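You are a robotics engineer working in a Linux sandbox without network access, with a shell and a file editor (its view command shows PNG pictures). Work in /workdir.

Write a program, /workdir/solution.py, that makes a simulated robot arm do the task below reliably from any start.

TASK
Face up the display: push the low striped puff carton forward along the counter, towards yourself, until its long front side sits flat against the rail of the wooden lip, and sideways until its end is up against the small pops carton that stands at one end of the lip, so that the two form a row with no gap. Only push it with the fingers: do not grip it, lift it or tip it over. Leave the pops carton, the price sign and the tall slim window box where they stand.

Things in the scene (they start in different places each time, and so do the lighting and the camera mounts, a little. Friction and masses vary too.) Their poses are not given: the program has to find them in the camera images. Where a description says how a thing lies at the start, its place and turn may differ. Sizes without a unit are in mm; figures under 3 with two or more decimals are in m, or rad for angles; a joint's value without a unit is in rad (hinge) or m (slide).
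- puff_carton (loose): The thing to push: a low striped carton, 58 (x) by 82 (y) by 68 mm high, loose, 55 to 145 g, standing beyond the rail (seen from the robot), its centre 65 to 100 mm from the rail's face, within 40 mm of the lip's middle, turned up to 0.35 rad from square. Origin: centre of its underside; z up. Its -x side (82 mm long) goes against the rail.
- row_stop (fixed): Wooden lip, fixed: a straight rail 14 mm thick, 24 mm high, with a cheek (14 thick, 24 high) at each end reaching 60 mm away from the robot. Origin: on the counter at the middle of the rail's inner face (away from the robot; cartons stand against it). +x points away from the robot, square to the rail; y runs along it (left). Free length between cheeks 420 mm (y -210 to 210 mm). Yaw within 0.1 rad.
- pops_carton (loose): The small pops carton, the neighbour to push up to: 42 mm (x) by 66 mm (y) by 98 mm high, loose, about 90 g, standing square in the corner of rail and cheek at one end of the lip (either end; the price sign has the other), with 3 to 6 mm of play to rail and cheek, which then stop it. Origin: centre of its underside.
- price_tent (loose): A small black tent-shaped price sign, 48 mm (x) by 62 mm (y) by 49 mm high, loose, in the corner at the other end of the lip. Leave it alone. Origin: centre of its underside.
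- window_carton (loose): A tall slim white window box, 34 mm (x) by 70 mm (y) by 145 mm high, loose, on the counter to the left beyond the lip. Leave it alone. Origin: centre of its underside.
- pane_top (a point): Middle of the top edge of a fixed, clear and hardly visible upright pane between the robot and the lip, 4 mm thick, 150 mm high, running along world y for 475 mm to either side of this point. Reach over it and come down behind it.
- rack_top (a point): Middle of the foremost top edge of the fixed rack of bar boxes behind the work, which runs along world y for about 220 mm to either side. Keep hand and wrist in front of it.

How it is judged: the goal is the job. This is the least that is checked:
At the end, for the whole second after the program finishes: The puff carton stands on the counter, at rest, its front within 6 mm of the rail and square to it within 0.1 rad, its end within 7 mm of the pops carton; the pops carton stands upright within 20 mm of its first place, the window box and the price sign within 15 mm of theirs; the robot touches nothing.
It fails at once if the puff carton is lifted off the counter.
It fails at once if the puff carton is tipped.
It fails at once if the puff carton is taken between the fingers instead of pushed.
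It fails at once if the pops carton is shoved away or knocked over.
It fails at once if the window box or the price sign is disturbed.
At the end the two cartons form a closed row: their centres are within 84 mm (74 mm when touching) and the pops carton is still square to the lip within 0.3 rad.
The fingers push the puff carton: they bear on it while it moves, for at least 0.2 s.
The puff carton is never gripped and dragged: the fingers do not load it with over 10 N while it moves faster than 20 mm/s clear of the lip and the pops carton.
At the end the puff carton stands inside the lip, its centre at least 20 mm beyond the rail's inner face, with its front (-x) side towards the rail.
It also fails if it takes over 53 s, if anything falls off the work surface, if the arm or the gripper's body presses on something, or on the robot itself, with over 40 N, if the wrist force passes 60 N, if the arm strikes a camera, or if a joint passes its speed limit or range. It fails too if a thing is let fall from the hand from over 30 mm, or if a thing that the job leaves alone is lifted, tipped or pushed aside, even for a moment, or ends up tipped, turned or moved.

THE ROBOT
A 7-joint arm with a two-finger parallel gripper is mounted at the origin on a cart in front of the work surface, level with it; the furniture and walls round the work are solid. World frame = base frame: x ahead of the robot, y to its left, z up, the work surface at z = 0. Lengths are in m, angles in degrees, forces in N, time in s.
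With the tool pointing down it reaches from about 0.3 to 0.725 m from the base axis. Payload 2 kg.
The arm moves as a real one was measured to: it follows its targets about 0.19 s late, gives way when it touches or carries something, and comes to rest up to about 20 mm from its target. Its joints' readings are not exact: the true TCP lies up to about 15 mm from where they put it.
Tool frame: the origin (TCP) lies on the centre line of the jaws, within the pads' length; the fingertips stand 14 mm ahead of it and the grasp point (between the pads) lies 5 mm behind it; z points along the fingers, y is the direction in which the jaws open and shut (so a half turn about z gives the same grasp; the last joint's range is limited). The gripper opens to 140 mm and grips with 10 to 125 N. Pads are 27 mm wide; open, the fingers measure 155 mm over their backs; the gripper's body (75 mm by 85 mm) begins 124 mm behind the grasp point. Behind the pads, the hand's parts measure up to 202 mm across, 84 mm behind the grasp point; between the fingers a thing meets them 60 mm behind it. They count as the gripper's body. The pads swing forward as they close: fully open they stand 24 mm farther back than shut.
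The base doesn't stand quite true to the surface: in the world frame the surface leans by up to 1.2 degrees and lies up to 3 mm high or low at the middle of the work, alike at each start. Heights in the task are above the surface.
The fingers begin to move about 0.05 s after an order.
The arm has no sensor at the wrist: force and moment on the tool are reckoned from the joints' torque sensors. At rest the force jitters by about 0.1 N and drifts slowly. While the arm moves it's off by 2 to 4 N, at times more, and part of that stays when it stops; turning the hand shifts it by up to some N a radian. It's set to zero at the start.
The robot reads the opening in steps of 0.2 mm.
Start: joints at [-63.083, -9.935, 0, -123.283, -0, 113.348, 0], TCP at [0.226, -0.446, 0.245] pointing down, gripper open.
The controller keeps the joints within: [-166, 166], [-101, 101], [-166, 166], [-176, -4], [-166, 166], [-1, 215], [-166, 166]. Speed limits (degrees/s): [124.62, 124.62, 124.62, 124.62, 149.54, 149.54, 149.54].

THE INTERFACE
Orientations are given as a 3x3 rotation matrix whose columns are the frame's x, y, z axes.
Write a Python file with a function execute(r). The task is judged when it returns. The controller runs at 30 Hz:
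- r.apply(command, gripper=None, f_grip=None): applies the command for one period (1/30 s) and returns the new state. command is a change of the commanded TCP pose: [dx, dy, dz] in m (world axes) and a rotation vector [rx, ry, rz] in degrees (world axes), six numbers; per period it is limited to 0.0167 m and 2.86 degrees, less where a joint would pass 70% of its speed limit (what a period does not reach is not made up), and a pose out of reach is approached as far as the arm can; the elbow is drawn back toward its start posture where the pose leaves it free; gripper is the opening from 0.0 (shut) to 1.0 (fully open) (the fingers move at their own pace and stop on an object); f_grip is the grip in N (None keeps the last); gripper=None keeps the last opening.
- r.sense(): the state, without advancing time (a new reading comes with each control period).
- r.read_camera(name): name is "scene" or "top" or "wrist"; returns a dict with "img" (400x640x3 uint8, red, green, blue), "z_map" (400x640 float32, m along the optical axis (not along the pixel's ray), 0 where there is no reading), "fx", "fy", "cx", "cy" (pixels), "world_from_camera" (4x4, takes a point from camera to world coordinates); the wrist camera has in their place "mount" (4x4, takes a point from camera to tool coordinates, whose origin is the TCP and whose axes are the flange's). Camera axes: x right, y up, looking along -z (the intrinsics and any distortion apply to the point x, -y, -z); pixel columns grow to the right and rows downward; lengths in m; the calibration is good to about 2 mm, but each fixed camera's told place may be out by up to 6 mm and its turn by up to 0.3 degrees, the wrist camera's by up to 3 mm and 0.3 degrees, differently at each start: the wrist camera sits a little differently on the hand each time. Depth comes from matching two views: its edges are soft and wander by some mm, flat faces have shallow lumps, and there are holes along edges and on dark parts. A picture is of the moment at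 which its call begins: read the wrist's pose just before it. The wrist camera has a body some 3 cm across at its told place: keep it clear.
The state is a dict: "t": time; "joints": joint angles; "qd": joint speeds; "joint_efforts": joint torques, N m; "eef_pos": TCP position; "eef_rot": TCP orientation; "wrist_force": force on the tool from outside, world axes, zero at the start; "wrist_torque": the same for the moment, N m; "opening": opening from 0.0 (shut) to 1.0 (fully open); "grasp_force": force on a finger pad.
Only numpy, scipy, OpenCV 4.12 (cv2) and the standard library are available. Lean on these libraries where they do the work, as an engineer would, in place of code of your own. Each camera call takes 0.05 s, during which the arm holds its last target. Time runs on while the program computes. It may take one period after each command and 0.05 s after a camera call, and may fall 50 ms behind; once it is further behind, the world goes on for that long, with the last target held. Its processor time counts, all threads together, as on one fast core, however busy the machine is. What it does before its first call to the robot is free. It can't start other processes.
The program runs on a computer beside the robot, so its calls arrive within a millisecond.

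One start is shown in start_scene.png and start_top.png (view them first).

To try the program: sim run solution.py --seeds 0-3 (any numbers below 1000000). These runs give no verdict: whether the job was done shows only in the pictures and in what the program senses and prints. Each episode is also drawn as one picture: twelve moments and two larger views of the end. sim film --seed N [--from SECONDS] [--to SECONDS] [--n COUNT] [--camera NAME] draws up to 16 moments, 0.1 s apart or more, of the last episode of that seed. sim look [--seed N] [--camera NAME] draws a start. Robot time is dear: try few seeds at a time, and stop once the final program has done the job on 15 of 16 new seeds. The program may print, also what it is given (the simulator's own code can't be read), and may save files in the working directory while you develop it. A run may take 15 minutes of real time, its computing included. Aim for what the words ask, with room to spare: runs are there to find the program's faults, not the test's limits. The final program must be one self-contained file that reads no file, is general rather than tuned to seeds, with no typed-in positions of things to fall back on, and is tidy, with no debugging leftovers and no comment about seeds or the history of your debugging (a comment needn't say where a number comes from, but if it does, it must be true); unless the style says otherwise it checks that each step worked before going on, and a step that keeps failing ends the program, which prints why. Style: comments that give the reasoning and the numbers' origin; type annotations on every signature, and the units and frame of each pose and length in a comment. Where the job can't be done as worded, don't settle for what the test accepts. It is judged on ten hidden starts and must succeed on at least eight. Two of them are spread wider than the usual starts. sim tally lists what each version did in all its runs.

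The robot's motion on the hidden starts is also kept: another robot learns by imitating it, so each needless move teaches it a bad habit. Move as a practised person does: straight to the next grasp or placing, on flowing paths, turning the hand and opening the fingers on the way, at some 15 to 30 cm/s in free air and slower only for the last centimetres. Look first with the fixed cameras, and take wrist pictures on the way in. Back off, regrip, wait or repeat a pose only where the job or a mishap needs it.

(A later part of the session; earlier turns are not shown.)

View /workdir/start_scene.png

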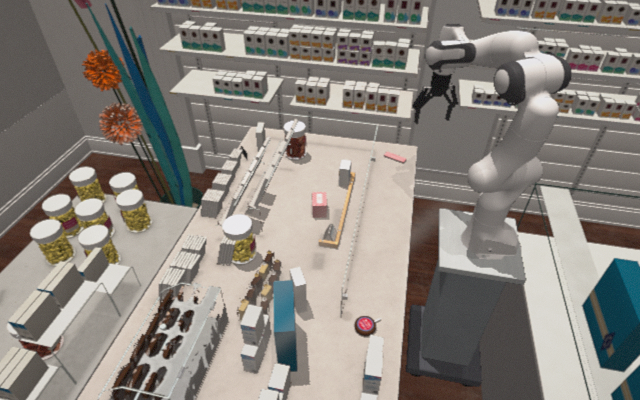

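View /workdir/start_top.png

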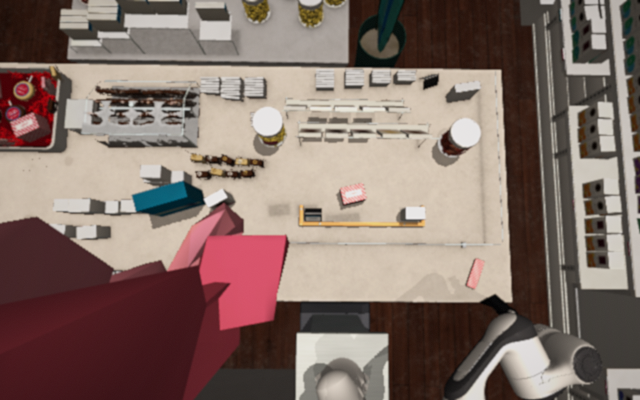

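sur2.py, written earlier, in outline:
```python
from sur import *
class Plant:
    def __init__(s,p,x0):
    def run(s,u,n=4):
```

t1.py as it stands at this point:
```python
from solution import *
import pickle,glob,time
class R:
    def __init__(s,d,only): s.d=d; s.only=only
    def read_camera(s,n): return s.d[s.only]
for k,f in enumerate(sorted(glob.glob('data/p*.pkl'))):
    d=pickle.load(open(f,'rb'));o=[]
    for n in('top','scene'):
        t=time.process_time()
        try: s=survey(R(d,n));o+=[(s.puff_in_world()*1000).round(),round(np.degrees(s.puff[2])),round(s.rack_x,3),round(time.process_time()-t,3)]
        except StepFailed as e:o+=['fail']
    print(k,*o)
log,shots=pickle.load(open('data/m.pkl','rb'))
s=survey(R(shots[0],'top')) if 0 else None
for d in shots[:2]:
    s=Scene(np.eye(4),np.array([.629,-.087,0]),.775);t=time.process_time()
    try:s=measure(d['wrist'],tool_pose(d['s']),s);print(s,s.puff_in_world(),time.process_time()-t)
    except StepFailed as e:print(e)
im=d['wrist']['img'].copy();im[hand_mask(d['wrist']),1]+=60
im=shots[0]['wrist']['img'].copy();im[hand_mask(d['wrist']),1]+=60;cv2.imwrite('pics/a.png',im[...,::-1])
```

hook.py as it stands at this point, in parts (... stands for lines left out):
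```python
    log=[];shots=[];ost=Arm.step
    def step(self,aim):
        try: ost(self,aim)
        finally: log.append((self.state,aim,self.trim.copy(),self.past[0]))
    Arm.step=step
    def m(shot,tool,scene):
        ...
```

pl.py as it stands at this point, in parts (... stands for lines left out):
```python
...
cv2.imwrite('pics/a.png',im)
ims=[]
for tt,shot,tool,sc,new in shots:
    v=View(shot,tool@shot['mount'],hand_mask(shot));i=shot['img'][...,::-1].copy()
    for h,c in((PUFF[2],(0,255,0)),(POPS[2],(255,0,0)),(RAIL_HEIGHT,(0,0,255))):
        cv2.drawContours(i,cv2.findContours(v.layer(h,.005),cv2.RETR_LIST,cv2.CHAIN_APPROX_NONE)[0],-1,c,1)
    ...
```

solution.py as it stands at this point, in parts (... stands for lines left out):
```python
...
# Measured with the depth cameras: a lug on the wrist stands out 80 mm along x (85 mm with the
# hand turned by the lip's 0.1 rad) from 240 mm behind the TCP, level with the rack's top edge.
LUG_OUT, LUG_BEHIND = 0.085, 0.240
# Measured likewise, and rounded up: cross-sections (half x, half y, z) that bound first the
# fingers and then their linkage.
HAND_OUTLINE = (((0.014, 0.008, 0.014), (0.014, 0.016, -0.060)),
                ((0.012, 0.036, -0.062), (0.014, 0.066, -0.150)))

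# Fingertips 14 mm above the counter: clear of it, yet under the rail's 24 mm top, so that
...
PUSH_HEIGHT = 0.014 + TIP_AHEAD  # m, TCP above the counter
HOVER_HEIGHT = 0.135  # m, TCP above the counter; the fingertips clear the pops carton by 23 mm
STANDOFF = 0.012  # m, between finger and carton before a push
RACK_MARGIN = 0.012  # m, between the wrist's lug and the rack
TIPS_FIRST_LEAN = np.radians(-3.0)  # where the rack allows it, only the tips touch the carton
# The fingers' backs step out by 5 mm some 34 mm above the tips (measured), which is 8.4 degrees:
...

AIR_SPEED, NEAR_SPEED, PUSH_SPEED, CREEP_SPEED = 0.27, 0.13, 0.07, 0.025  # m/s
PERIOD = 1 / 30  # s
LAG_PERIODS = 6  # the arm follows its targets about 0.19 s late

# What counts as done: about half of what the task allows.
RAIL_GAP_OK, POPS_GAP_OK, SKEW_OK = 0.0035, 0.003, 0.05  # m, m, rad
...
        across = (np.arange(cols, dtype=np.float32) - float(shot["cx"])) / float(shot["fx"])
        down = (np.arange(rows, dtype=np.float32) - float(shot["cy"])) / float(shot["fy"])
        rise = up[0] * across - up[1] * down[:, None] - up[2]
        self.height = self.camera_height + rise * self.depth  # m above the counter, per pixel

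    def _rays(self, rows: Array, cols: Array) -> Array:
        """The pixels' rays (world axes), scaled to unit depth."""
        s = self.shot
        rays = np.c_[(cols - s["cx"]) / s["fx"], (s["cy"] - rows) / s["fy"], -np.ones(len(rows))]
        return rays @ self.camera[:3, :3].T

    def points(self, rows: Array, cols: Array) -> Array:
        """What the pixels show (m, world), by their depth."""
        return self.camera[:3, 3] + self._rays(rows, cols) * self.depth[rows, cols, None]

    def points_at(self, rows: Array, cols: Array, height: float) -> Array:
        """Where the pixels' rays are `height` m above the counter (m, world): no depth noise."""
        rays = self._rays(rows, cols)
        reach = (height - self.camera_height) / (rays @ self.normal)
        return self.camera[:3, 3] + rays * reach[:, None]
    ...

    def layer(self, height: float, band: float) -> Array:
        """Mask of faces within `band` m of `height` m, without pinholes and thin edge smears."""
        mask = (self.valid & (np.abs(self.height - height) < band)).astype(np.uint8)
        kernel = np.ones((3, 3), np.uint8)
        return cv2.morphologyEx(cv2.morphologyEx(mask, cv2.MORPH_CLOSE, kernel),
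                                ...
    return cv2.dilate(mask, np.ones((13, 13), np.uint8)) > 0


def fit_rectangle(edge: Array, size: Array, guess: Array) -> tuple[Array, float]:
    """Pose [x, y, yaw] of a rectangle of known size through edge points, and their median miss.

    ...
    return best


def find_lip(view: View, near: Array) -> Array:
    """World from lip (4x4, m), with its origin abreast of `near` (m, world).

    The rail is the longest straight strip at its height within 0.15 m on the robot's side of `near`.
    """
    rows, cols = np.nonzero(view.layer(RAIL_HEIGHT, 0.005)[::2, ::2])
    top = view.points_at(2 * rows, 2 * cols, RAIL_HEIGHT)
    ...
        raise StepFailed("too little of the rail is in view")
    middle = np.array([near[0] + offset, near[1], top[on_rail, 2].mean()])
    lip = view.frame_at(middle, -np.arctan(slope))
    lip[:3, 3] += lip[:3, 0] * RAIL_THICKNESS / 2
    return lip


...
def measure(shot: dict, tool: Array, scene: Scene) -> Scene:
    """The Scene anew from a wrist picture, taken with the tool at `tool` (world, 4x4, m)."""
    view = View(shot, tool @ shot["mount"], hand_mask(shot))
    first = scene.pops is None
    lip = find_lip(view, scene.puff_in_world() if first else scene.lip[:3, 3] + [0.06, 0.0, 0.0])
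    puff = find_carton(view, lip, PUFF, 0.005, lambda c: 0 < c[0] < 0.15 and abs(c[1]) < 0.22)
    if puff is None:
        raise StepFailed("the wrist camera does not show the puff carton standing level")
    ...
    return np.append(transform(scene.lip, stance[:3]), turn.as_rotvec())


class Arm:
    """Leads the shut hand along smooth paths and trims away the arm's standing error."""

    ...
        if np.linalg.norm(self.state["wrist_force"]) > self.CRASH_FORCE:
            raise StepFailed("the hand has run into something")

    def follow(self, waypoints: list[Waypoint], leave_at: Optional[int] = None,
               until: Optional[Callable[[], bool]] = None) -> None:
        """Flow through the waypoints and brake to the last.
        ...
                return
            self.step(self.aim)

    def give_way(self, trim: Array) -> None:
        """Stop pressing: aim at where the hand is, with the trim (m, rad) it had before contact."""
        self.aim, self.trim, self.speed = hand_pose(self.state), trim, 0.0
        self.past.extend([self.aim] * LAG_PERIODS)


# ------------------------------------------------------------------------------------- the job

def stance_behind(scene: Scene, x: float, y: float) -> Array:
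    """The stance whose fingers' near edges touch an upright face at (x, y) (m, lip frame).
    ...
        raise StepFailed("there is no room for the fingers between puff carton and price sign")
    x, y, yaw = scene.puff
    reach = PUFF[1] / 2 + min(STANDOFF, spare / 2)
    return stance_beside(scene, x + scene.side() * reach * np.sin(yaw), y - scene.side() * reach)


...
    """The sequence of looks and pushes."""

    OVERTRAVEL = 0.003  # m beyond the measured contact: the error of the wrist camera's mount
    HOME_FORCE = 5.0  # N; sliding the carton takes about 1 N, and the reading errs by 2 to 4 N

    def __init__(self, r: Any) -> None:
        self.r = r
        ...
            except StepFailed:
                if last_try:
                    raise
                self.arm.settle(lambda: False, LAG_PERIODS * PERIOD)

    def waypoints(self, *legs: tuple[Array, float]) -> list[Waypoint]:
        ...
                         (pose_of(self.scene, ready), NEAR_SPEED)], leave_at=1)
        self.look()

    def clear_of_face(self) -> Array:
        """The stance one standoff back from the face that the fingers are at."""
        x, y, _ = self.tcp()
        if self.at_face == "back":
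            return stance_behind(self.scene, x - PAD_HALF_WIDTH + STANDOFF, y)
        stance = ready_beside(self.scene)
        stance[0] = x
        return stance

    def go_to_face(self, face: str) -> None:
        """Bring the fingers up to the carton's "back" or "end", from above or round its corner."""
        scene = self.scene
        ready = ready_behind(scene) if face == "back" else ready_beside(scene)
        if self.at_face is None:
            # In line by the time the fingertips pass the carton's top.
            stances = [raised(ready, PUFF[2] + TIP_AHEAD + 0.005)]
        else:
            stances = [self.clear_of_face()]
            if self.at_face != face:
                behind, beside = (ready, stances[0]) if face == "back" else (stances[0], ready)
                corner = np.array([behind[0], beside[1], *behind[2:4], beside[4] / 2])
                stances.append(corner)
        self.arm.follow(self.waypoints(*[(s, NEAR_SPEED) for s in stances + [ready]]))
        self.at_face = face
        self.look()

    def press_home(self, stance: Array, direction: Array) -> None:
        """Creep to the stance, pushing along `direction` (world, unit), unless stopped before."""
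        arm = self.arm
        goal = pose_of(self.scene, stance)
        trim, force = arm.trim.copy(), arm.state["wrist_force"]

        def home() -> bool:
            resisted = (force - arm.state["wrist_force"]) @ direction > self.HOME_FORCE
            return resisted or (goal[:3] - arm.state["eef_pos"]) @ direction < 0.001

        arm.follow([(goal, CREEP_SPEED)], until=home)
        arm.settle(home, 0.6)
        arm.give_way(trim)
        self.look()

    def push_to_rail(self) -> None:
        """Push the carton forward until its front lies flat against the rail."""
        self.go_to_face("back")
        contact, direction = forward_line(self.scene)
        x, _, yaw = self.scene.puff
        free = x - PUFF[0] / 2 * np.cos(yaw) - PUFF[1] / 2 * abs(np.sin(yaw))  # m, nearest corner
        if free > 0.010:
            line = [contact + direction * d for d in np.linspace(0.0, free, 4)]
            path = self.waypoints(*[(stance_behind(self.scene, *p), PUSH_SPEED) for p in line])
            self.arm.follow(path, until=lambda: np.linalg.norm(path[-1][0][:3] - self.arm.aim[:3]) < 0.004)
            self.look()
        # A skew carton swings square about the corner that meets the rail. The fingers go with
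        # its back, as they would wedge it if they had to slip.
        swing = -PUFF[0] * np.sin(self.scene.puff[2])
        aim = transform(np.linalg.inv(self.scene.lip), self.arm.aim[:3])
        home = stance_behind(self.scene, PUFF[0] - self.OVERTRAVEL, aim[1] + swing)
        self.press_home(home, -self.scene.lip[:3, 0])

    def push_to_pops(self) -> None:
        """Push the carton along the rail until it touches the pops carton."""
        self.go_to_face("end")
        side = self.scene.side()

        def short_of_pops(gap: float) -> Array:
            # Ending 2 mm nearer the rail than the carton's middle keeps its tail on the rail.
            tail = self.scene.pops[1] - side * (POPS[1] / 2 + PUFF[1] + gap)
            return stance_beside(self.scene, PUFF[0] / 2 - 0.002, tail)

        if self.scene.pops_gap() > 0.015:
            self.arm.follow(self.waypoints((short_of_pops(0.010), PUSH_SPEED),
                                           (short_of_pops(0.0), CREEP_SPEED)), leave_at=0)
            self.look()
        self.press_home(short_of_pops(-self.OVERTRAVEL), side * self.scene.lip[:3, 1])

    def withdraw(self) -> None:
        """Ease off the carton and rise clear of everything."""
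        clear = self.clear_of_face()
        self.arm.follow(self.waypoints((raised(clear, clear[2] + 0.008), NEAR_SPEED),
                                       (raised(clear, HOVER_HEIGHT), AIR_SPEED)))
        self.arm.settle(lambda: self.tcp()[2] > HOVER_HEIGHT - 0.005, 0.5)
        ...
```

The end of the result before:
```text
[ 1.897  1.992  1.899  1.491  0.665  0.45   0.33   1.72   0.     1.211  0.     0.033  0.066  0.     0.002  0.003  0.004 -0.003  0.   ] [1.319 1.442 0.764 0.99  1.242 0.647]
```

```bash
cd /workdir; cat > sur3.py <<'E'
from sur2 import *
import sys
pp=np.load('data/plant.npy')
log,_=pickle.load(open(sorted(glob.glob('data/r*.pkl'))[0],'rb'))
tt=np.array([l[0]['t'] for l in log]);AIM=np.array([l[1] for l in log])[50:];AIM=np.vstack([AIM,[AIM[-1]]*20])
B=J@np.linalg.inv(K0)@np.diag(pp[:7]);dt=1/30
def sim(g,plant,fr=1,w=11.,N=3):
    b=np.r_[g[0:3],[g[3]]*3];m=np.r_[[g[4]]*3,[g[5]]*3];kp,kd,ki,fs=g[6:10]
    pl=Plant(plant,AIM[0]);x=AIM[0].copy();xp=x;r=x.copy();v=np.zeros(6);I=np.zeros(6);hist=[r]*N;E=[];U=[];ep=np.zeros(6)
    for a in AIM:
        acc=w*w*(a-r)-2*w*v;v=v+acc*dt;r=r+v*dt
        e=hist[-N]-x;I=I+ki*e*dt
        u=r+b*v+m*acc+kp*e+kd*(e-ep)/dt+I+fr*fs*B@np.tanh(Ji@(v+g[10]*acc)/.02);ep=e
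        hist.append(r);x=pl.run(u);E.append(hist[-N]-x);U.append(u-a)
    return np.array(E),np.array(U)
p2=pp.copy();p2[:7]*=.7;p2[11]+=.02;p2[7]*=.85
p3=pp.copy();p3[:7]*=1.25;p3[7]*=1.15
W=np.array([1,1,1,.2,.2,.2])
for fr,N in((0,3),(1,3),(1,2)):
    def res(g):
        o=[]
        for p in(p2,p3):
            E,U=sim(g,p,fr,N=N);o+=[(E[25:]*W).ravel(),(np.diff(U,axis=0)[25:]*W).ravel()*.35]
        return np.concatenate(o)
    f=least_squares(res,[.1,.06,.07,.1,.015,.005,.5,.1,3,.8,.03],x_scale=[.1]*4+[.02,.02,1,.2,5,1,.1],max_nfev=12,diff_step=1e-3)
    print(fr,N,f.x)
    for p in(pp,p2,p3):
        E,U=sim(f.x,p,fr,N=N);print('  ',E[25:].std(0)*1000,abs(E[25:]).max(0)*1000)
print(B*1000)
E
OMP_NUM_THREADS=1 python3 sur3.py
```

```text
0 3 [0.175 0.089 0.111 0.213 0.015 0.007 0.787 0.172 5.051 0.8   0.03 ]
   [1.628 1.33  1.624 2.416 6.944 3.841] [ 5.068  5.292  5.115  8.003 17.382 10.007]
   [1.311 1.699 1.616 2.139 5.836 3.365] [ 4.562  5.435  4.419  7.11  13.933  8.769]
   [2.085 1.647 2.016 2.9   8.234 4.471] [ 6.025  6.289  6.488  9.852 21.08  12.071]
1 3 [0.138 0.066 0.07  0.129 0.015 0.009 0.587 0.155 3.069 1.256 0.036]
   [0.539 0.874 0.933 1.411 2.955 1.423] [1.396 3.25  3.219 3.759 7.678 4.218]
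   [0.906 0.938 0.994 1.77  2.546 1.952] [2.975 2.677 3.722 3.913 7.458 6.185]
   [0.728 1.03  1.183 1.851 4.312 2.208] [ 3.078  3.891  3.859  4.341 10.07   6.214]
1 2 [0.161 0.092 0.096 0.155 0.018 0.011 0.482 0.148 2.179 1.266 0.061]
   [0.73  1.204 1.107 1.736 3.302 1.501] [2.395 5.137 3.632 6.017 8.527 4.453]
   [1.217 1.296 1.264 2.325 2.854 2.44 ] [3.571 4.085 4.419 6.827 9.423 9.327]
   [0.941 1.435 1.336 2.334 4.766 2.428] [ 3.04   6.089  4.254  7.982 10.593  5.93 ]
[[  0.114   3.103   0.081   2.922   0.135   2.451   0.   ]
 [  0.794   0.136   2.562   0.061   2.824  -0.117  -0.053]
 [ -0.12   -2.788   0.092   1.174   0.199  -0.349  -0.004]
 [ -5.963   0.933   4.525   0.746  11.795  -0.551  -2.085]
 [  0.004   3.1    -0.265   3.74   -0.397  -8.896   0.957]
 [  1.247   0.248   1.829   0.483  -3.264  -0.621 -12.388]]
```

```bash
cd /workdir; cat > t2.py <<'E'
import pickle,glob,numpy as np,cv2
from solution import *
log,shots=pickle.load(open(sorted(glob.glob('data/r*.pkl'))[0],'rb'))
ims=[]
for k in(0,4,5,6):
    tt,shot,tool,sc,new=shots[k]
    v=View(shot,tool@shot['mount'],hand_mask(shot));i=cv2.resize(shot['img'][...,::-1],None,fx=3,fy=3,interpolation=cv2.INTER_CUBIC)
    w=v.valid.astype(np.float32);hs=cv2.blur(v.height*w,(3,3))/np.maximum(cv2.blur(w,(3,3)),1e-3)
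    g=np.hypot(cv2.Sobel(hs,cv2.CV_32F,1,0,scale=1/8),cv2.Sobel(hs,cv2.CV_32F,0,1,scale=1/8))/(np.maximum(v.depth,.05)/shot['fx'])
    for h,c in((PUFF[2],(0,255,0)),(POPS[2],(255,0,0)),(RAIL_HEIGHT,(0,0,255))):
        m=v.layer(h,.005);e=cv2.erode(m,np.ones((11,11)))>0
        if e.any():print(k,h,np.percentile(g[e&v.valid],[50,90,99]).round(2),np.percentile(v.height[e&v.valid]-h,[1,50,99]).round(4))
        m=(v.valid&(abs(v.height-h)<.005)&(g<.6)).astype(np.uint8)
        m=cv2.morphologyEx(cv2.morphologyEx(m,cv2.MORPH_CLOSE,np.ones((3,3))),cv2.MORPH_OPEN,np.ones((5,5)))
        cv2.drawContours(i,cv2.findContours(cv2.resize(m,None,fx=3,fy=3,interpolation=0),cv2.RETR_LIST,cv2.CHAIN_APPROX_NONE)[0],-1,c,1)
    ims.append(i[150:900,:1100] if k==0 else i[300:1050,:1100])
cv2.imwrite('pics/b.png',np.vstack([np.hstack(ims[:2]),np.hstack(ims[2:])]))
E
python3 t2.py
```

View /workdir/pics/b.png

```text
0 0.068 [0.15 0.28 0.39] [-0.0016  0.0001  0.0018]
0 0.098 [0.2  0.36 0.7 ] [-0.0016  0.0002  0.0021]
0 0.024 [0.15 0.27 0.42] [-0.0019  0.      0.0017]
4 0.068 [0.19 0.38 0.89] [-0.0014  0.0001  0.0015]
4 0.024 [0.21 0.44 0.75] [-0.0017  0.0001  0.0017]
5 0.068 [0.16 0.31 0.48] [-0.0012  0.0001  0.0014]
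5 0.098 [0.16 0.32 0.91] [-0.0012  0.0001  0.0012]
5 0.024 [0.2  0.4  0.84] [-0.0015  0.      0.0017]
6 0.068 [0.17 0.35 1.13] [-0.0019  0.0001  0.0013]
6 0.098 [0.17 0.34 0.8 ] [-0.0012  0.0002  0.0013]
6 0.024 [0.21 0.39 0.61] [-0.0015  0.      0.0016]
```

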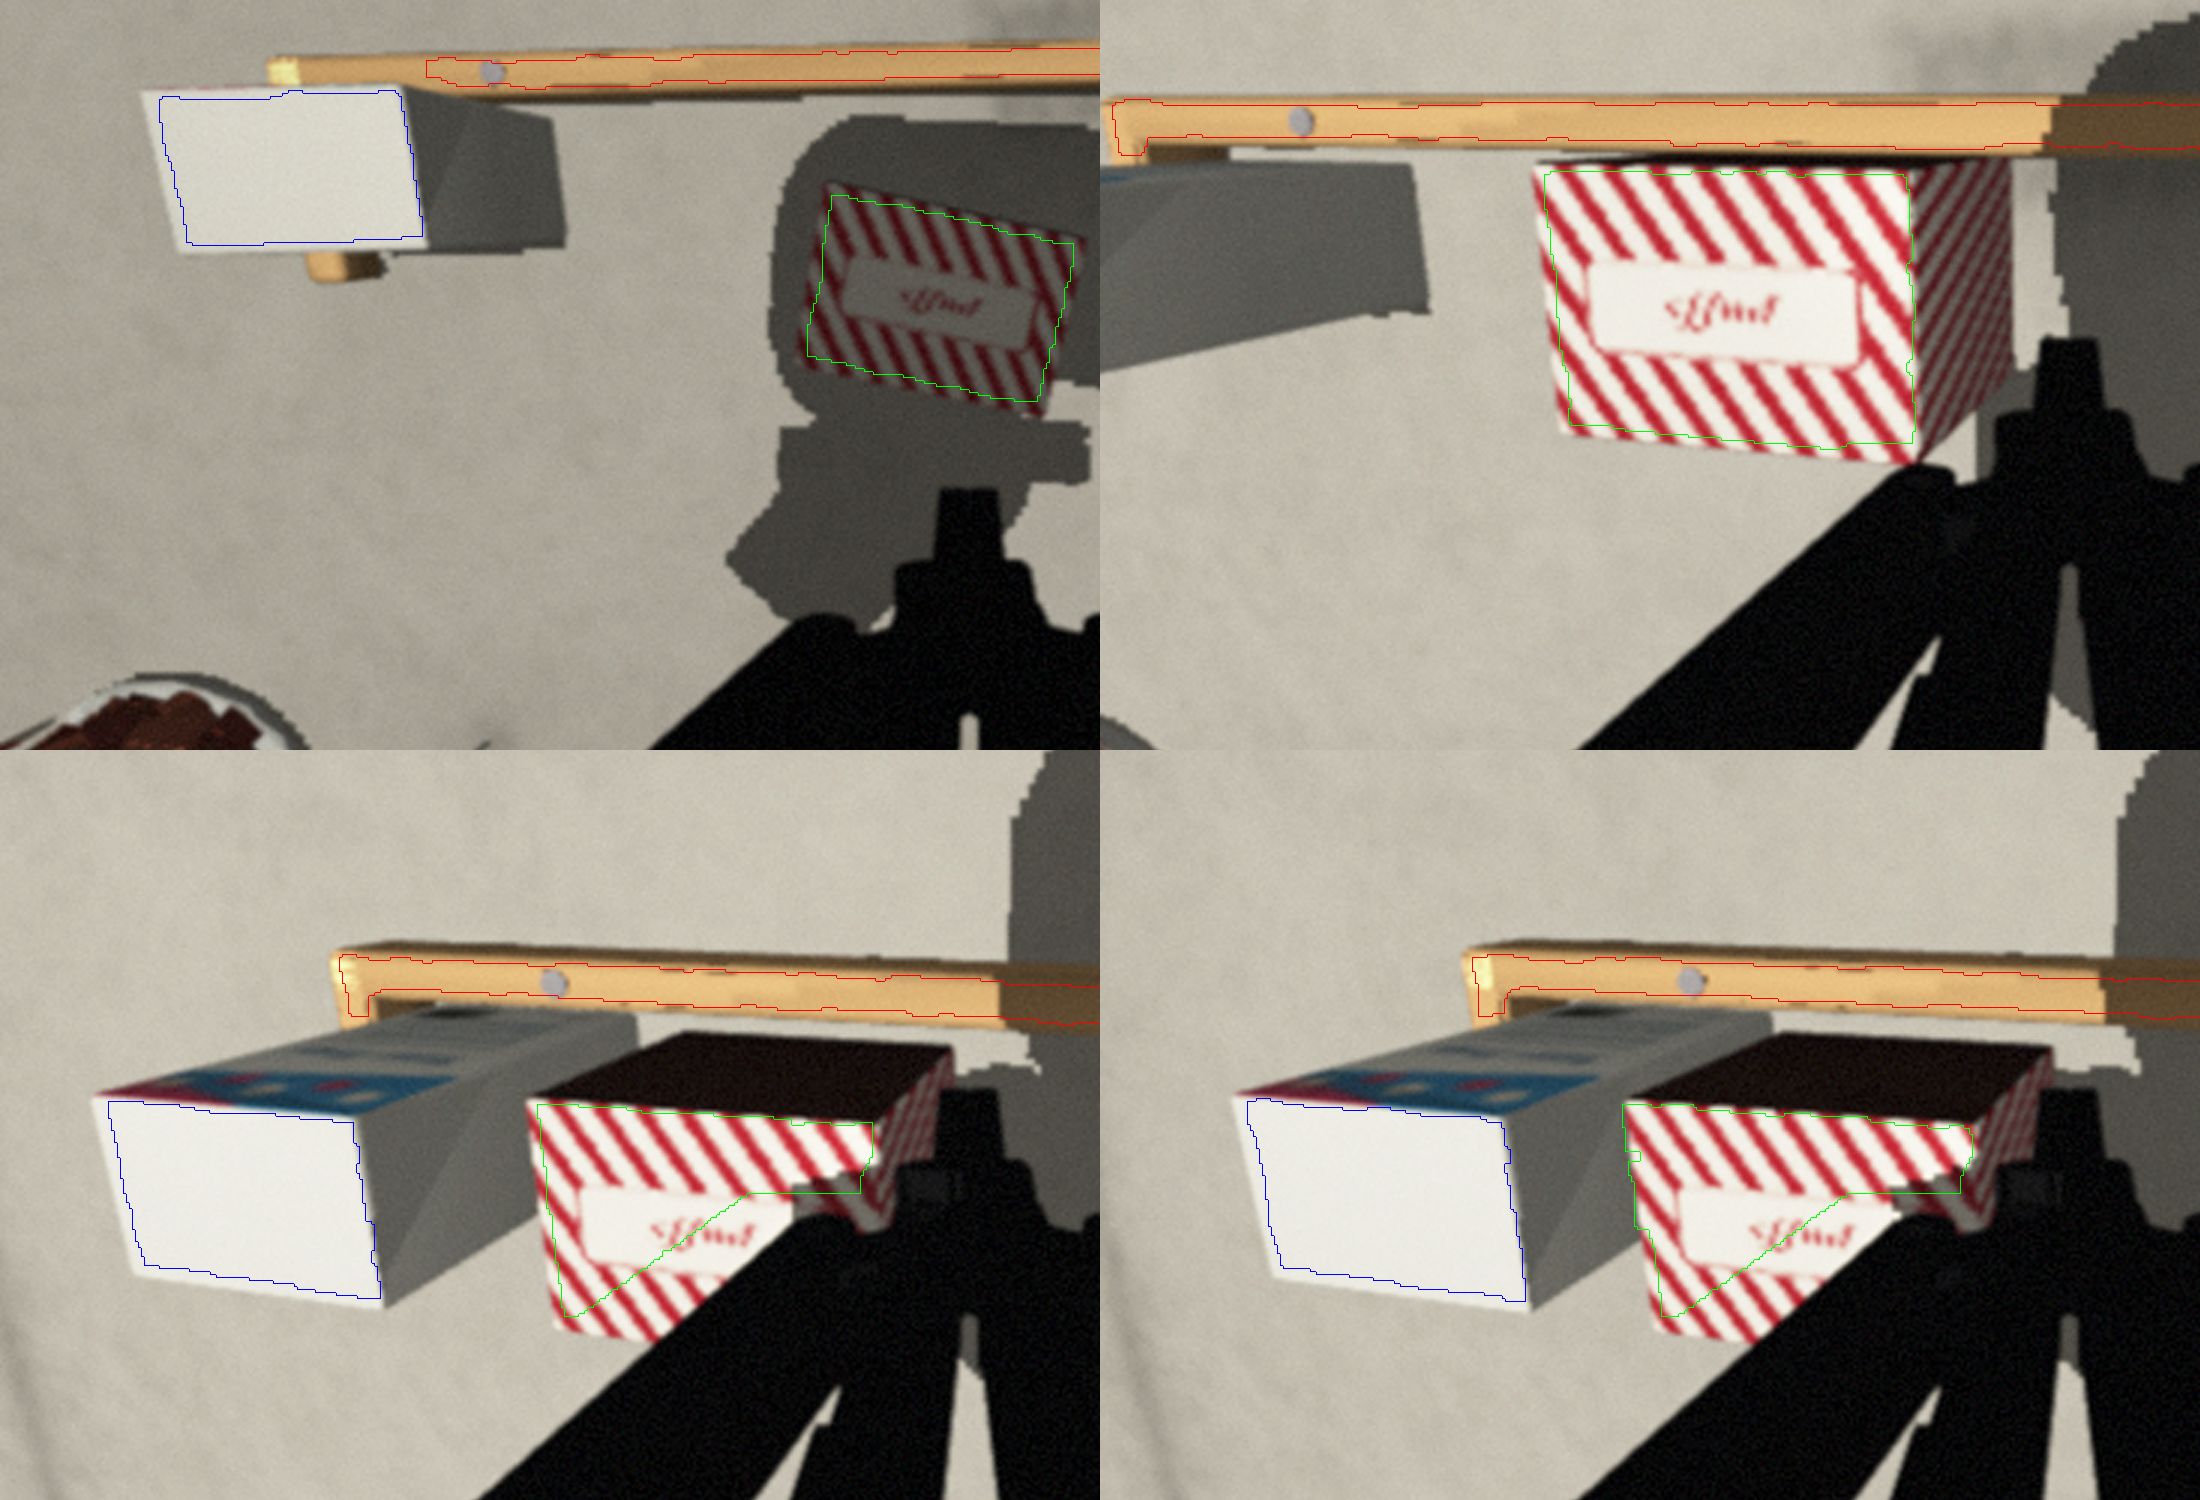

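```bash
cd /workdir; python3 - <<'E'
s=open('solution.py').read()
def rep(a,b):
    global s
    assert s.count(a)==1,a
    s=s.replace(a,b)
def between(a,b,new):
    global s
    i=s.index(a);j=s.index(b,i);s=s[:i]+new+s[j:]
rep("((0.012, 0.036, -0.062), (0.014, 0.066, -0.150)))","((0.008, 0.035, -0.065), (0.008, 0.064, -0.150)))")
rep("# Measured likewise, and rounded up: cross","# Measured likewise: cross")
rep("LAG_PERIODS = 6  # the arm follows its targets about 0.19 s late\n","")
rep('''        self.height = self.camera_height + rise * self.depth  # m above the counter, per pixel
''','''        self.height = self.camera_height + rise * self.depth  # m above the counter, per pixel
        self.level = self.valid  # pixels that may belong to a level face

    def drop_steep_faces(self) -> None:
        """Leave upright faces out of all layers, so that cartons which touch stay distinct.

        Only the wrist camera's depth is fine enough for this: on level faces its noise mostly
        makes slopes below 0.4.
        """
        weight = self.valid.astype(np.float32)
        smooth = cv2.blur(self.height * weight, (3, 3)) / np.maximum(cv2.blur(weight, (3, 3)), 1e-3)
        rise = cv2.magnitude(cv2.Sobel(smooth, cv2.CV_32F, 1, 0, scale=1 / 8),
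                             cv2.Sobel(smooth, cv2.CV_32F, 0, 1, scale=1 / 8))  # m per pixel
        self.level = self.valid & (rise < 0.7 / float(self.shot["fx"]) * self.depth)
''')
rep("mask = (self.valid & (np.abs","mask = (self.level & (np.abs")
between("def fit_rectangle","def find_lip",'''def fit_rectangle(edge: Array, size: Array) -> tuple[Array, float]:
    """Pose [x, y, yaw] of a rectangle of known size through edge points, and their median miss.

    All in one plane frame (m, rad). Soft depth edges swell or shrink the outline, so a common
    offset of all four sides is fitted as well.
    """
    def turn(yaw: float) -> Array:
        return np.array([[np.cos(yaw), -np.sin(yaw)], [np.sin(yaw), np.cos(yaw)]])

    def off_bounding_box(yaw: float) -> float:
        local = edge @ turn(yaw)
        return np.minimum(local - local.min(axis=0), local.max(axis=0) - local).min(axis=1).mean()

    def misses(p: Array) -> Array:
        outside = (np.abs((edge - p[:2]) @ turn(p[2])) - size[:2] / 2).max(axis=1) - p[3]
        return np.append(outside, p[3])  # the last entry holds the offset if sides are hidden

    yaw = min(np.linspace(-0.75, 0.75, 21), key=off_bounding_box)
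    local = edge @ turn(yaw)
    centre = turn(yaw) @ (local.min(axis=0) + local.max(axis=0)) / 2
    fit = least_squares(misses, [*centre, yaw, 0.0], loss="soft_l1", f_scale=0.001,
                        x_scale=[1, 1, 30, 1], xtol=1e-4, ftol=1e-4, max_nfev=20)
    return fit.x[:3], float(np.median(np.abs(fit.fun)))


def find_carton(view: View, frame: Array, size: Array, band: float,
                plausible: Callable[[Array], bool]) -> Optional[Array]:
    """Pose [x, y, yaw] (m, rad, in `frame`) of the carton of this size, found by its top face.

    `band` (m) is the depth noise to allow for; `plausible` vets a centre [x, y] in `frame`.
    """
    frame_from_world = np.linalg.inv(frame)
    # Where the outline borders on something that hides the top, it is not the carton's edge.
    cover = view.hidden | (view.valid & (view.height > size[2] + 0.030))
    cover[[0, -1], :] = cover[:, [0, -1]] = True
    cover = cv2.dilate(cover.astype(np.uint8), np.ones((7, 7), np.uint8)) > 0
    contours, _ = cv2.findContours(view.layer(size[2], band), cv2.RETR_EXTERNAL,
                                   cv2.CHAIN_APPROX_NONE)
    best, best_filled = None, 0.35  # the hand hides up to half of a top
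    for contour in contours:
        if len(contour) < 30:
            continue
        cols, rows = contour[::1 + len(contour) // 200, 0].T
        outline = transform(frame_from_world, view.points_at(rows, cols, size[2]))[:, :2]
        filled = cv2.contourArea(outline.astype(np.float32)) / (size[0] * size[1])
        edge = outline[~cover[rows, cols]]
        if best_filled < filled < 1.35 and len(edge) > 20 and plausible(outline.mean(axis=0)):
            pose, miss = fit_rectangle(edge, size)
            if miss < 0.003:
                best, best_filled = pose, filled
    return best


''')
rep('''    """World from lip (4x4, m), with its origin abreast of `near` (m, world).

    The rail is the longest straight strip at its height within 0.15 m on the robot's side of `near`.
''','''    """World from lip (4x4, m), with its origin at the rail's point nearest to `near` (m, world).

    The rail is the longest straight strip of its height up to 0.15 m on the robot's side of `near`.
''')
rep('''    lip[:3, 3] += lip[:3, 0] * RAIL_THICKNESS / 2
''','''    lip[:3, 3] = transform(lip, np.array([RAIL_THICKNESS / 2, (near - middle) @ lip[:3, 1], 0.0]))
''')
rep("scene.lip[:3, 3] + [0.06, 0.0, 0.0])","transform(scene.lip, np.array([0.06, 0.0, 0.0])))")
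rep('''    first = scene.pops is None
    lip = find_lip(view, scene.puff_in_world() if first else transform(scene.lip, np.array([0.06, 0.0, 0.0])))
''','''    view.drop_steep_faces()
    first = scene.pops is None
    # The search starts beyond the rail and abreast of the old origin, which so stays in place.
    lip = find_lip(view, transform(scene.lip, np.array([0.0 if first else 0.06, 0.0, 0.0])))
''')
between("class Arm:","    def follow",'''def friction_offset(joints: Array, velocity: Array) -> Array:
    """How far joint friction holds the hand behind its target (world; m, rad).

    `joints` are in rad; `velocity` is the pose's rate of change (m/s, rad/s). Stiffness and
    friction are those of a model that matched this arm's recorded free motion to 1.5 mm.
    """
    # Per joint: link offset a (m), twist (quarter turns) and offset d (m), as modified DH rows.
    links = ((0, 0, 0.333), (0, -1, 0), (0, 1, 0.316), (0.0825, 1, 0), (-0.0825, -1, 0.384),
             (0, 1, 0), (0.088, 1, 0))
    flange_reach, tcp_reach = 0.107, 0.337  # m along the last axis
    hand_stiffness = np.diag([750, 750, 750, 15, 15, 15])  # N/m, N m/rad, at the flange
    joint_stiffness = np.diag([40, 30, 50, 25, 35, 25, 10])  # N m/rad
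    friction = np.array([1.9, 2.0, 1.9, 1.5, 0.67, 0.45, 0.33])  # N m

    frames = [np.eye(4)]
    for (a, twist, d), q in zip(links, joints):
        ca, sa, c, s = 1 - abs(twist), twist, np.cos(q), np.sin(q)
        frames.append(frames[-1] @ np.array([[c, -s, 0, a], [s * ca, c * ca, -sa, -d * sa],
                                             [s * sa, c * sa, ca, d * ca], [0, 0, 0, 1]]))
    axes, origins = np.array(frames[1:])[:, :3, 2], np.array(frames[1:])[:, :3, 3]
    at_flange, at_tcp = (np.c_[np.cross(axes, origins[-1] + reach * axes[-1] - origins), axes].T
                         for reach in (flange_reach, tcp_reach))  # Jacobians
    stiffness = at_flange.T @ hand_stiffness @ at_flange + joint_stiffness
    slipping = np.tanh(np.linalg.pinv(at_tcp) @ velocity / 0.02)  # a sign, softened by 0.02 rad/s
    return at_tcp @ np.linalg.solve(stiffness, friction * slipping)


class Arm:
    """Leads the shut hand along smooth paths, to within a few mm.

    Left to itself the arm sticks up to 15 mm off its path, more than the fingertips' height above
    the counter. So the path is smoothed into a reference, the target leads that reference by what
    the arm's damping, inertia and friction will cost, and feedback takes out the rest.
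    """

    ACCELERATION = 0.6  # m/s^2 along the path
    SMOOTHING = 11.0  # rad/s, critically damped: the reference trails the path by about 0.18 s
    DEAD_PERIODS = 3  # a command shows in the readings about 0.1 s later
    # Tuned on the same model as friction_offset.
    DAMPING_LEAD = np.array([0.14, 0.07, 0.07, 0.13, 0.13, 0.13])  # s
    INERTIA_LEAD = np.array([0.015] * 3 + [0.009] * 3)  # s^2
    FRICTION_SHARE, FRICTION_LEAD = 1.1, 0.035  # -, s
    GAIN_P, GAIN_D, GAIN_I = 0.55, 0.14, 3.0  # -, s, 1/s
    TRIM_LIMIT = np.array([0.020] * 3 + [0.05] * 3)  # m, rad: the arm rests up to 20 mm off
    PATH_METRIC = np.array([1.0] * 3 + [0.15] * 3)  # a radian of turn counts as 0.15 m of path
    CRASH_FORCE = 25.0  # N: far above the force reading's error, well below the 40 N allowed

    def __init__(self, r: Any) -> None:
        self.r = r
        self.state = r.sense()
        self.sent = hand_pose(self.state)  # the target that the controller holds
        self.restart(np.zeros(6))

    def restart(self, trim: Array) -> None:
        """Begin afresh from where the hand is, with this integral correction (m, rad)."""
        self.trim = trim
        self.aim = hand_pose(self.state)  # where the path is now
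        self.speed, self.heading = 0.0, np.zeros(6)  # m/s, and change of pose per m of path
        self.reference, self.velocity = self.aim, np.zeros(6)
        self.due = deque([self.aim] * self.DEAD_PERIODS, maxlen=self.DEAD_PERIODS)
        self.error = np.zeros(6)

    def _advance(self) -> Array:
        """Move the reference one period towards the aim; returns its acceleration."""
        acceleration = (self.SMOOTHING ** 2 * (self.aim - self.reference)
                        - 2 * self.SMOOTHING * self.velocity)
        self.velocity = self.velocity + acceleration * PERIOD
        self.reference = self.reference + self.velocity * PERIOD
        self.due.append(self.reference)
        return acceleration

    def step(self, aim: Array) -> None:
        """Aim at a pose (world; m, rad) for one control period."""
        now = self.r.sense()
        for _ in range(round((now["t"] - self.state["t"]) / PERIOD)):
            self._advance()  # the arm ran on while a picture was taken
        self.aim = aim
        error = self.due[0] - hand_pose(now)
        fresh = now["t"] - self.state["t"] < PERIOD / 2
        error_rate = (error - self.error) / PERIOD if fresh else np.zeros(6)
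        self.error = error
        self.trim = np.clip(self.trim + self.GAIN_I * PERIOD * error,
                            -self.TRIM_LIMIT, self.TRIM_LIMIT)
        acceleration = self._advance()
        friction = friction_offset(np.radians(now["joints"]),
                                   self.velocity + self.FRICTION_LEAD * acceleration)
        target = (self.reference + self.DAMPING_LEAD * self.velocity
                  + self.INERTIA_LEAD * acceleration + self.FRICTION_SHARE * friction
                  + self.GAIN_P * error + self.GAIN_D * error_rate + self.trim)
        # Kept under the controller's limits per period, since it does not make up what it clips.
        change = target - self.sent
        change /= max(1.0, np.linalg.norm(change[:3]) / 0.016, np.linalg.norm(change[3:]) / 0.035)
        target = self.sent + change
        turn = Rotation.from_rotvec(target[3:]) * Rotation.from_rotvec(self.sent[3:]).inv()
        self.state = self.r.apply(np.append(change[:3], turn.as_rotvec(degrees=True)),
                                  gripper=0.0, f_grip=20.0)
        self.sent = target
        if np.linalg.norm(self.state["wrist_force"]) > self.CRASH_FORCE:
            raise StepFailed("the hand has run into something")

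''')
between("    def give_way","\n# ------------------------------------------------------------------------------------- the job","")
rep("self.arm.settle(lambda: False, LAG_PERIODS * PERIOD)","self.arm.settle(lambda: False, 0.2)")
between("    def clear_of_face","    def withdraw",'''    def clear_of_face(self) -> Array:
        """The stance one standoff back from the face that the fingers are at."""
        x, y, _ = self.tcp()
        if self.at_face == "back":
            return stance_behind(self.scene, x - PAD_HALF_WIDTH + STANDOFF, y)
        stance = ready_beside(self.scene)
        stance[0] = x
        return stance

    def go_to_face(self, face: str) -> None:
        """Bring the fingers up to the carton's "back" or "end", from above or round its corner."""
        ready = ready_behind(self.scene) if face == "back" else ready_beside(self.scene)
        if self.at_face is None:
            # In line by the time the fingertips pass the carton's top.
            stances = [raised(ready, PUFF[2] + TIP_AHEAD + 0.005)]
        elif self.at_face == face:
            stances = [self.clear_of_face()]
        else:
            clear = self.clear_of_face()
            behind, beside = (ready, clear) if face == "back" else (clear, ready)
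            corner = np.array([behind[0], beside[1], *behind[2:4], beside[4] / 2])
            stances = [(2 * clear + corner) / 3, corner]  # easing off the face while under way
        self.arm.follow(self.waypoints(*[(s, NEAR_SPEED) for s in stances + [ready]]))
        self.at_face = face
        self.look()

    def press_home(self, path: list[Waypoint], direction: Array) -> None:
        """Push along the path, in `direction` (world, unit), to its end or a firm stop close by."""
        arm = self.arm
        goal = path[-1][0][:3]
        trim, sliding = arm.trim, deque([arm.state["wrist_force"]], maxlen=8)

        def home() -> bool:
            nonlocal trim
            to_go, force = (goal - arm.state["eef_pos"]) @ direction, arm.state["wrist_force"]
            if to_go > 3 * self.OVERTRAVEL:  # nothing can be in the way yet
                trim = arm.trim
                sliding.append(force)
                return False
            return to_go < 0.001 or (np.mean(sliding, axis=0) - force) @ direction > self.HOME_FORCE

        arm.follow(path, until=home)
        arm.settle(home, 0.6)
        arm.restart(trim)  # drops the pressure built up against the stop
        self.look()

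    def push_to_rail(self) -> None:
        """Push the carton forward until its front lies flat against the rail."""
        self.go_to_face("back")
        contact, direction = forward_line(self.scene)
        yaw = self.scene.puff[2]
        # A skew carton ends by swinging square about the corner that meets the rail. The fingers
        # go half that way with its back, lest they wedge it; the rail lets it slide the rest.
        last_x = PUFF[0] - self.OVERTRAVEL
        travel = (last_x - contact[0]) / direction[0]
        swing = np.array([0.0, -0.5 * PUFF[0] * np.sin(yaw)])
        legs = []
        for to_go in np.append(np.linspace(travel, self.CREEP, 4) if travel > 0.02 else [], 0.0):
            x, y = contact + (travel - to_go) * direction + swing * max(0.0, 1 - to_go / 0.025)
            legs.append((stance_behind(self.scene, x, y), PUSH_SPEED if to_go else CREEP_SPEED))
        self.press_home(self.waypoints(*legs), -self.scene.lip[:3, 0])

    def push_to_pops(self) -> None:
        """Push the carton along the rail until it touches the pops carton."""
        self.go_to_face("end")
        side = self.scene.side()

        def short_of_pops(gap: float) -> Array:
            tail = self.scene.pops[1] - side * (POPS[1] / 2 + PUFF[1] + gap)
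            return stance_beside(self.scene, PUFF[0] / 2 - RAILWARD - (self.CREEP - gap) / 15, tail)

        if self.scene.pops_gap() > 2 * self.CREEP:
            self.arm.follow(self.waypoints((short_of_pops(self.CREEP), PUSH_SPEED),
                                           (short_of_pops(0.0), CREEP_SPEED)), leave_at=0)
            self.look()  # from here both cartons are in one picture
        self.press_home(self.waypoints((short_of_pops(-self.OVERTRAVEL), CREEP_SPEED)),
                        side * self.scene.lip[:3, 1])

''')
rep("    HOME_FORCE = 5.0  # N; sliding the carton takes about 1 N, and the reading errs by 2 to 4 N\n","    CREEP = 0.008  # m: this much at the end of a push is done slowly\n    HOME_FORCE = 4.0  # N more than while sliding, when the reading wavers by about 2 N\n")
rep("RACK_MARGIN =","# In the sideways push the fingers pass from this far beyond the carton's middle to this far short\n# of it. Their friction so draws it towards the rail all the way, never off it.\nRAILWARD = 0.004  # m\nRACK_MARGIN =")
rep("return stance_beside(scene, x + scene.side() * reach * np.sin(yaw), y - scene.side() * reach)","return stance_beside(scene, x + RAILWARD + scene.side() * reach * np.sin(yaw),\n                         y - scene.side() * reach)")
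open('solution.py','w').write(s)
E
sed -i 's/log.append((self.state,aim,self.trim.copy(),self.past\[0\]))/log.append((self.state,aim,self.trim.copy(),self.due[0],self.sent))/' hook.py
sed -i "s/i=shot\['img'\]/v.drop_steep_faces();i=shot['img']/" pl.py
cat > t2.py <<'E'
import pickle,glob,numpy as np,cv2,time,sys
from solution import *
cv2.setNumThreads(1)
log,shots=pickle.load(open(sorted(glob.glob('data/r*.pkl'))[0],'rb'))
s=Scene(**shots[0][3])
for tt,shot,tool,sc,new in shots:
    t=time.process_time();s=measure(shot,tool,s);print(tt,s.puff.round(4),s.pops.round(4),round(s.rail_gap(),4),round(s.pops_gap(),4),time.process_time()-t,((shot['img'].max(2)<12)&~hand_mask(shot))[230:].sum())
E
python3 t2.py; python3 t1.py | head -26|cut -c1-90; cat solution.py hook.py > dev.py; sim run dev.py --seeds 3; python3 pl.py
```

View /workdir/pics/a.png

```text
2.7 [ 0.0675 -0.0096 -0.2376] [ 0.0261 -0.1768  0.0175] 0.0482 0.0932 0.08190751400000007 102
3.5833 [ 0.0675 -0.0049 -0.238 ] [ 0.0261 -0.1768  0.0175] 0.0481 0.098 0.02043283000000007 75
4.3 [ 0.0618 -0.0039 -0.2077] [ 0.0261 -0.1768  0.0175] 0.0412 0.0989 0.021621652000000102 59
5.8167 [ 0.0282  0.0035 -0.0004] [ 0.0261 -0.1768  0.0175] -0.0008 0.1063 0.022209082999999907 70
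7.0667 [0.0282 0.0068 0.0028] [ 0.0261 -0.1768  0.0175] -0.0006 0.1097 0.01925161200000014 57
8.75 [ 0.0359 -0.0834  0.0196] [ 0.0256 -0.1679 -0.0078] 0.0077 0.0104 0.023123506999999988 78
8.9333 [ 0.0379 -0.0973  0.014 ] [ 0.0254 -0.1678 -0.0056] 0.0094 -0.0035 0.022567213999999947 87
9.1833 [ 0.0378 -0.099   0.018 ] [ 0.0253 -0.1684  0.0007] 0.0095 -0.0045 0.022643928000000146 81
0 [661.   8.   5.] 3 0.779 0.026 [644.  25.   2.] 5 0.766 0.019
1 [627. -85.  -0.] -15 0.776 0.022 [629. -76.  -1.] -11 0.785 0.018
2 [605.   9.  -4.] 4 0.774 0.02 [609.  15.  -9.] 4 0.782 0.017
3 [668. -68.   4.] -22 0.781 0.017 [664. -51.  -8.] -19 0.775 0.019
4 [616.  86.  -2.] -15 0.77 0.015 [618.  94.   7.] -19 0.774 0.012
5 [597.   8.  -3.] -19 0.777 0.014 [605.  15.   2.] -20 0.782 0.012
6 [677.  14.   4.] 19 0.782 0.015 [666.  33.  -1.] 9 0.769 0.017
7 [694. -50.   3.] 0 0.776 0.015 [702. -43.   5.] -3 0.789 0.014
8 [624.  36.  -0.] -10 0.776 0.028 [628.  55.   4.] -5 0.78 0.014
9 [596. 175.  -2.] 9 0.779 0.023 [586. 186.   0.] 14 0.769 0.016
10 [679. -72.   0.] -19 0.776 0.017 [677. -70.   3.] -17 0.779 0.02
11 [668. -51.  -4.] -18 0.77 0.015 [670. -49.  -3.] -23 0.778 0.015
12 [ 661. -162.   -0.] 9 0.774 0.014 [ 655. -141.    4.] 18 0.777 0.015
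13 [615. 129.  13.] -21 0.776 0.011 [608. 140.   2.] -22 0.771 0.01
14 [696.  45.   5.] 14 0.773 0.023 fail
15 [682. -56.  -5.] -10 0.777 0.018 [674. -44.  -6.] -9 0.769 0.017
16 [672. -85.   5.] 11 0.772 0.012 [674. -67.  -7.] 11 0.78 0.014
17 [588.  34.  -3.] 0 0.771 0.018 [597.  44.   0.] 10 0.781 0.015
18 [631.  -5.  -0.] -2 0.777 0.017 [627.   4.  -5.] -9 0.775 0.016
19 [633.  77.   7.] -4 0.778 0.015 [625.  76.  -2.] -8 0.774 0.014
20 [ 585. -103.    3.] 20 0.774 0.013 fail
21 [688.  70.   4.] -20 0.781 0.014 [685.  75.   1.] -18 0.776 0.012
22 [597.  30.   4.] 13 0.775 0.013 [591.  41.  -5.] 8 0.767 0.012
23 [695. -30.   1.] -15 0.777 0.014 [687.  -6.   4.] -12 0.769 0.014
24 [ 650. -109.    0.] -15 0.772 0.014 [ 655. -105.    1.] -16 0.782 0.011
25 [ 580. -106.   -4.] 10 0.772 0.016 [568. -90.  -4.] 11 0.767 0.018
seed 3: ran (11.25 s, 0.12 s of it while the program computed)
  peaks (forces smoothed over 0.04 s; joint_speed as a share of its limit): {'wrist_N': 3.6, 'joint_speed': 0.31}
  printed:
    t 2.75 puff  67.2   -9.4 -0.241 pops 25.9 -177.1 -0.008 gaps  48.0  93.7 tcp [106.5 -15.2 149.8] lean 0.9 lipx 0.562 rack 0.778
    t 3.63 puff  67.5   -5.0 -0.241 pops 25.6 -171.8 -0.012 gaps  48.3  92.7 tcp [125.4 -10.1  46.8] lean 1.6 lipx 0.562 rack 0.778
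    t 5.45 puff  28.3   -4.4 -0.004 pops 25.6 -171.8 -0.012 gaps  -0.5  93.4 tcp [71.8  1.1 28.4] lean -2.7 lipx 0.562 rack 0.778
    t 6.57 puff  28.0   -1.0  0.003 pops 25.6 -171.8 -0.012 gaps  -0.9  96.8 tcp [54.2 59.3 24.6] lean -1.6 lipx 0.565 rack 0.778
    t 8.08 puff  27.8  -76.4  0.010 pops 24.9 -167.5 -0.011 gaps  -0.8  17.1 tcp [ 28.  -25.3  29.3] lean -0.0 lipx 0.562 rack 0.778
    t 8.77 puff  27.7  -98.4  0.010 pops 24.9 -168.0 -0.006 gaps  -0.9  -4.4 tcp [ 25.7 -44.   29. ] lean 0.1 lipx 0.562 rack 0.778
    t 9.88 puff  28.1 -101.0 -0.004 pops 25.1 -172.4 -0.006 gaps  -0.7  -2.6 tcp [ 24.1 -36.4 130.2] lean 0.0 lipx 0.563 rack 0.778
    Done: the puff carton stands -0.7 mm from the rail, -2.6 mm from the pops carton, -0.004 rad from square.
    data/r16730365.pkl 9.8833
seed 3 drawn, picture: /workdir/pics/film_30_3.png
1 run
```

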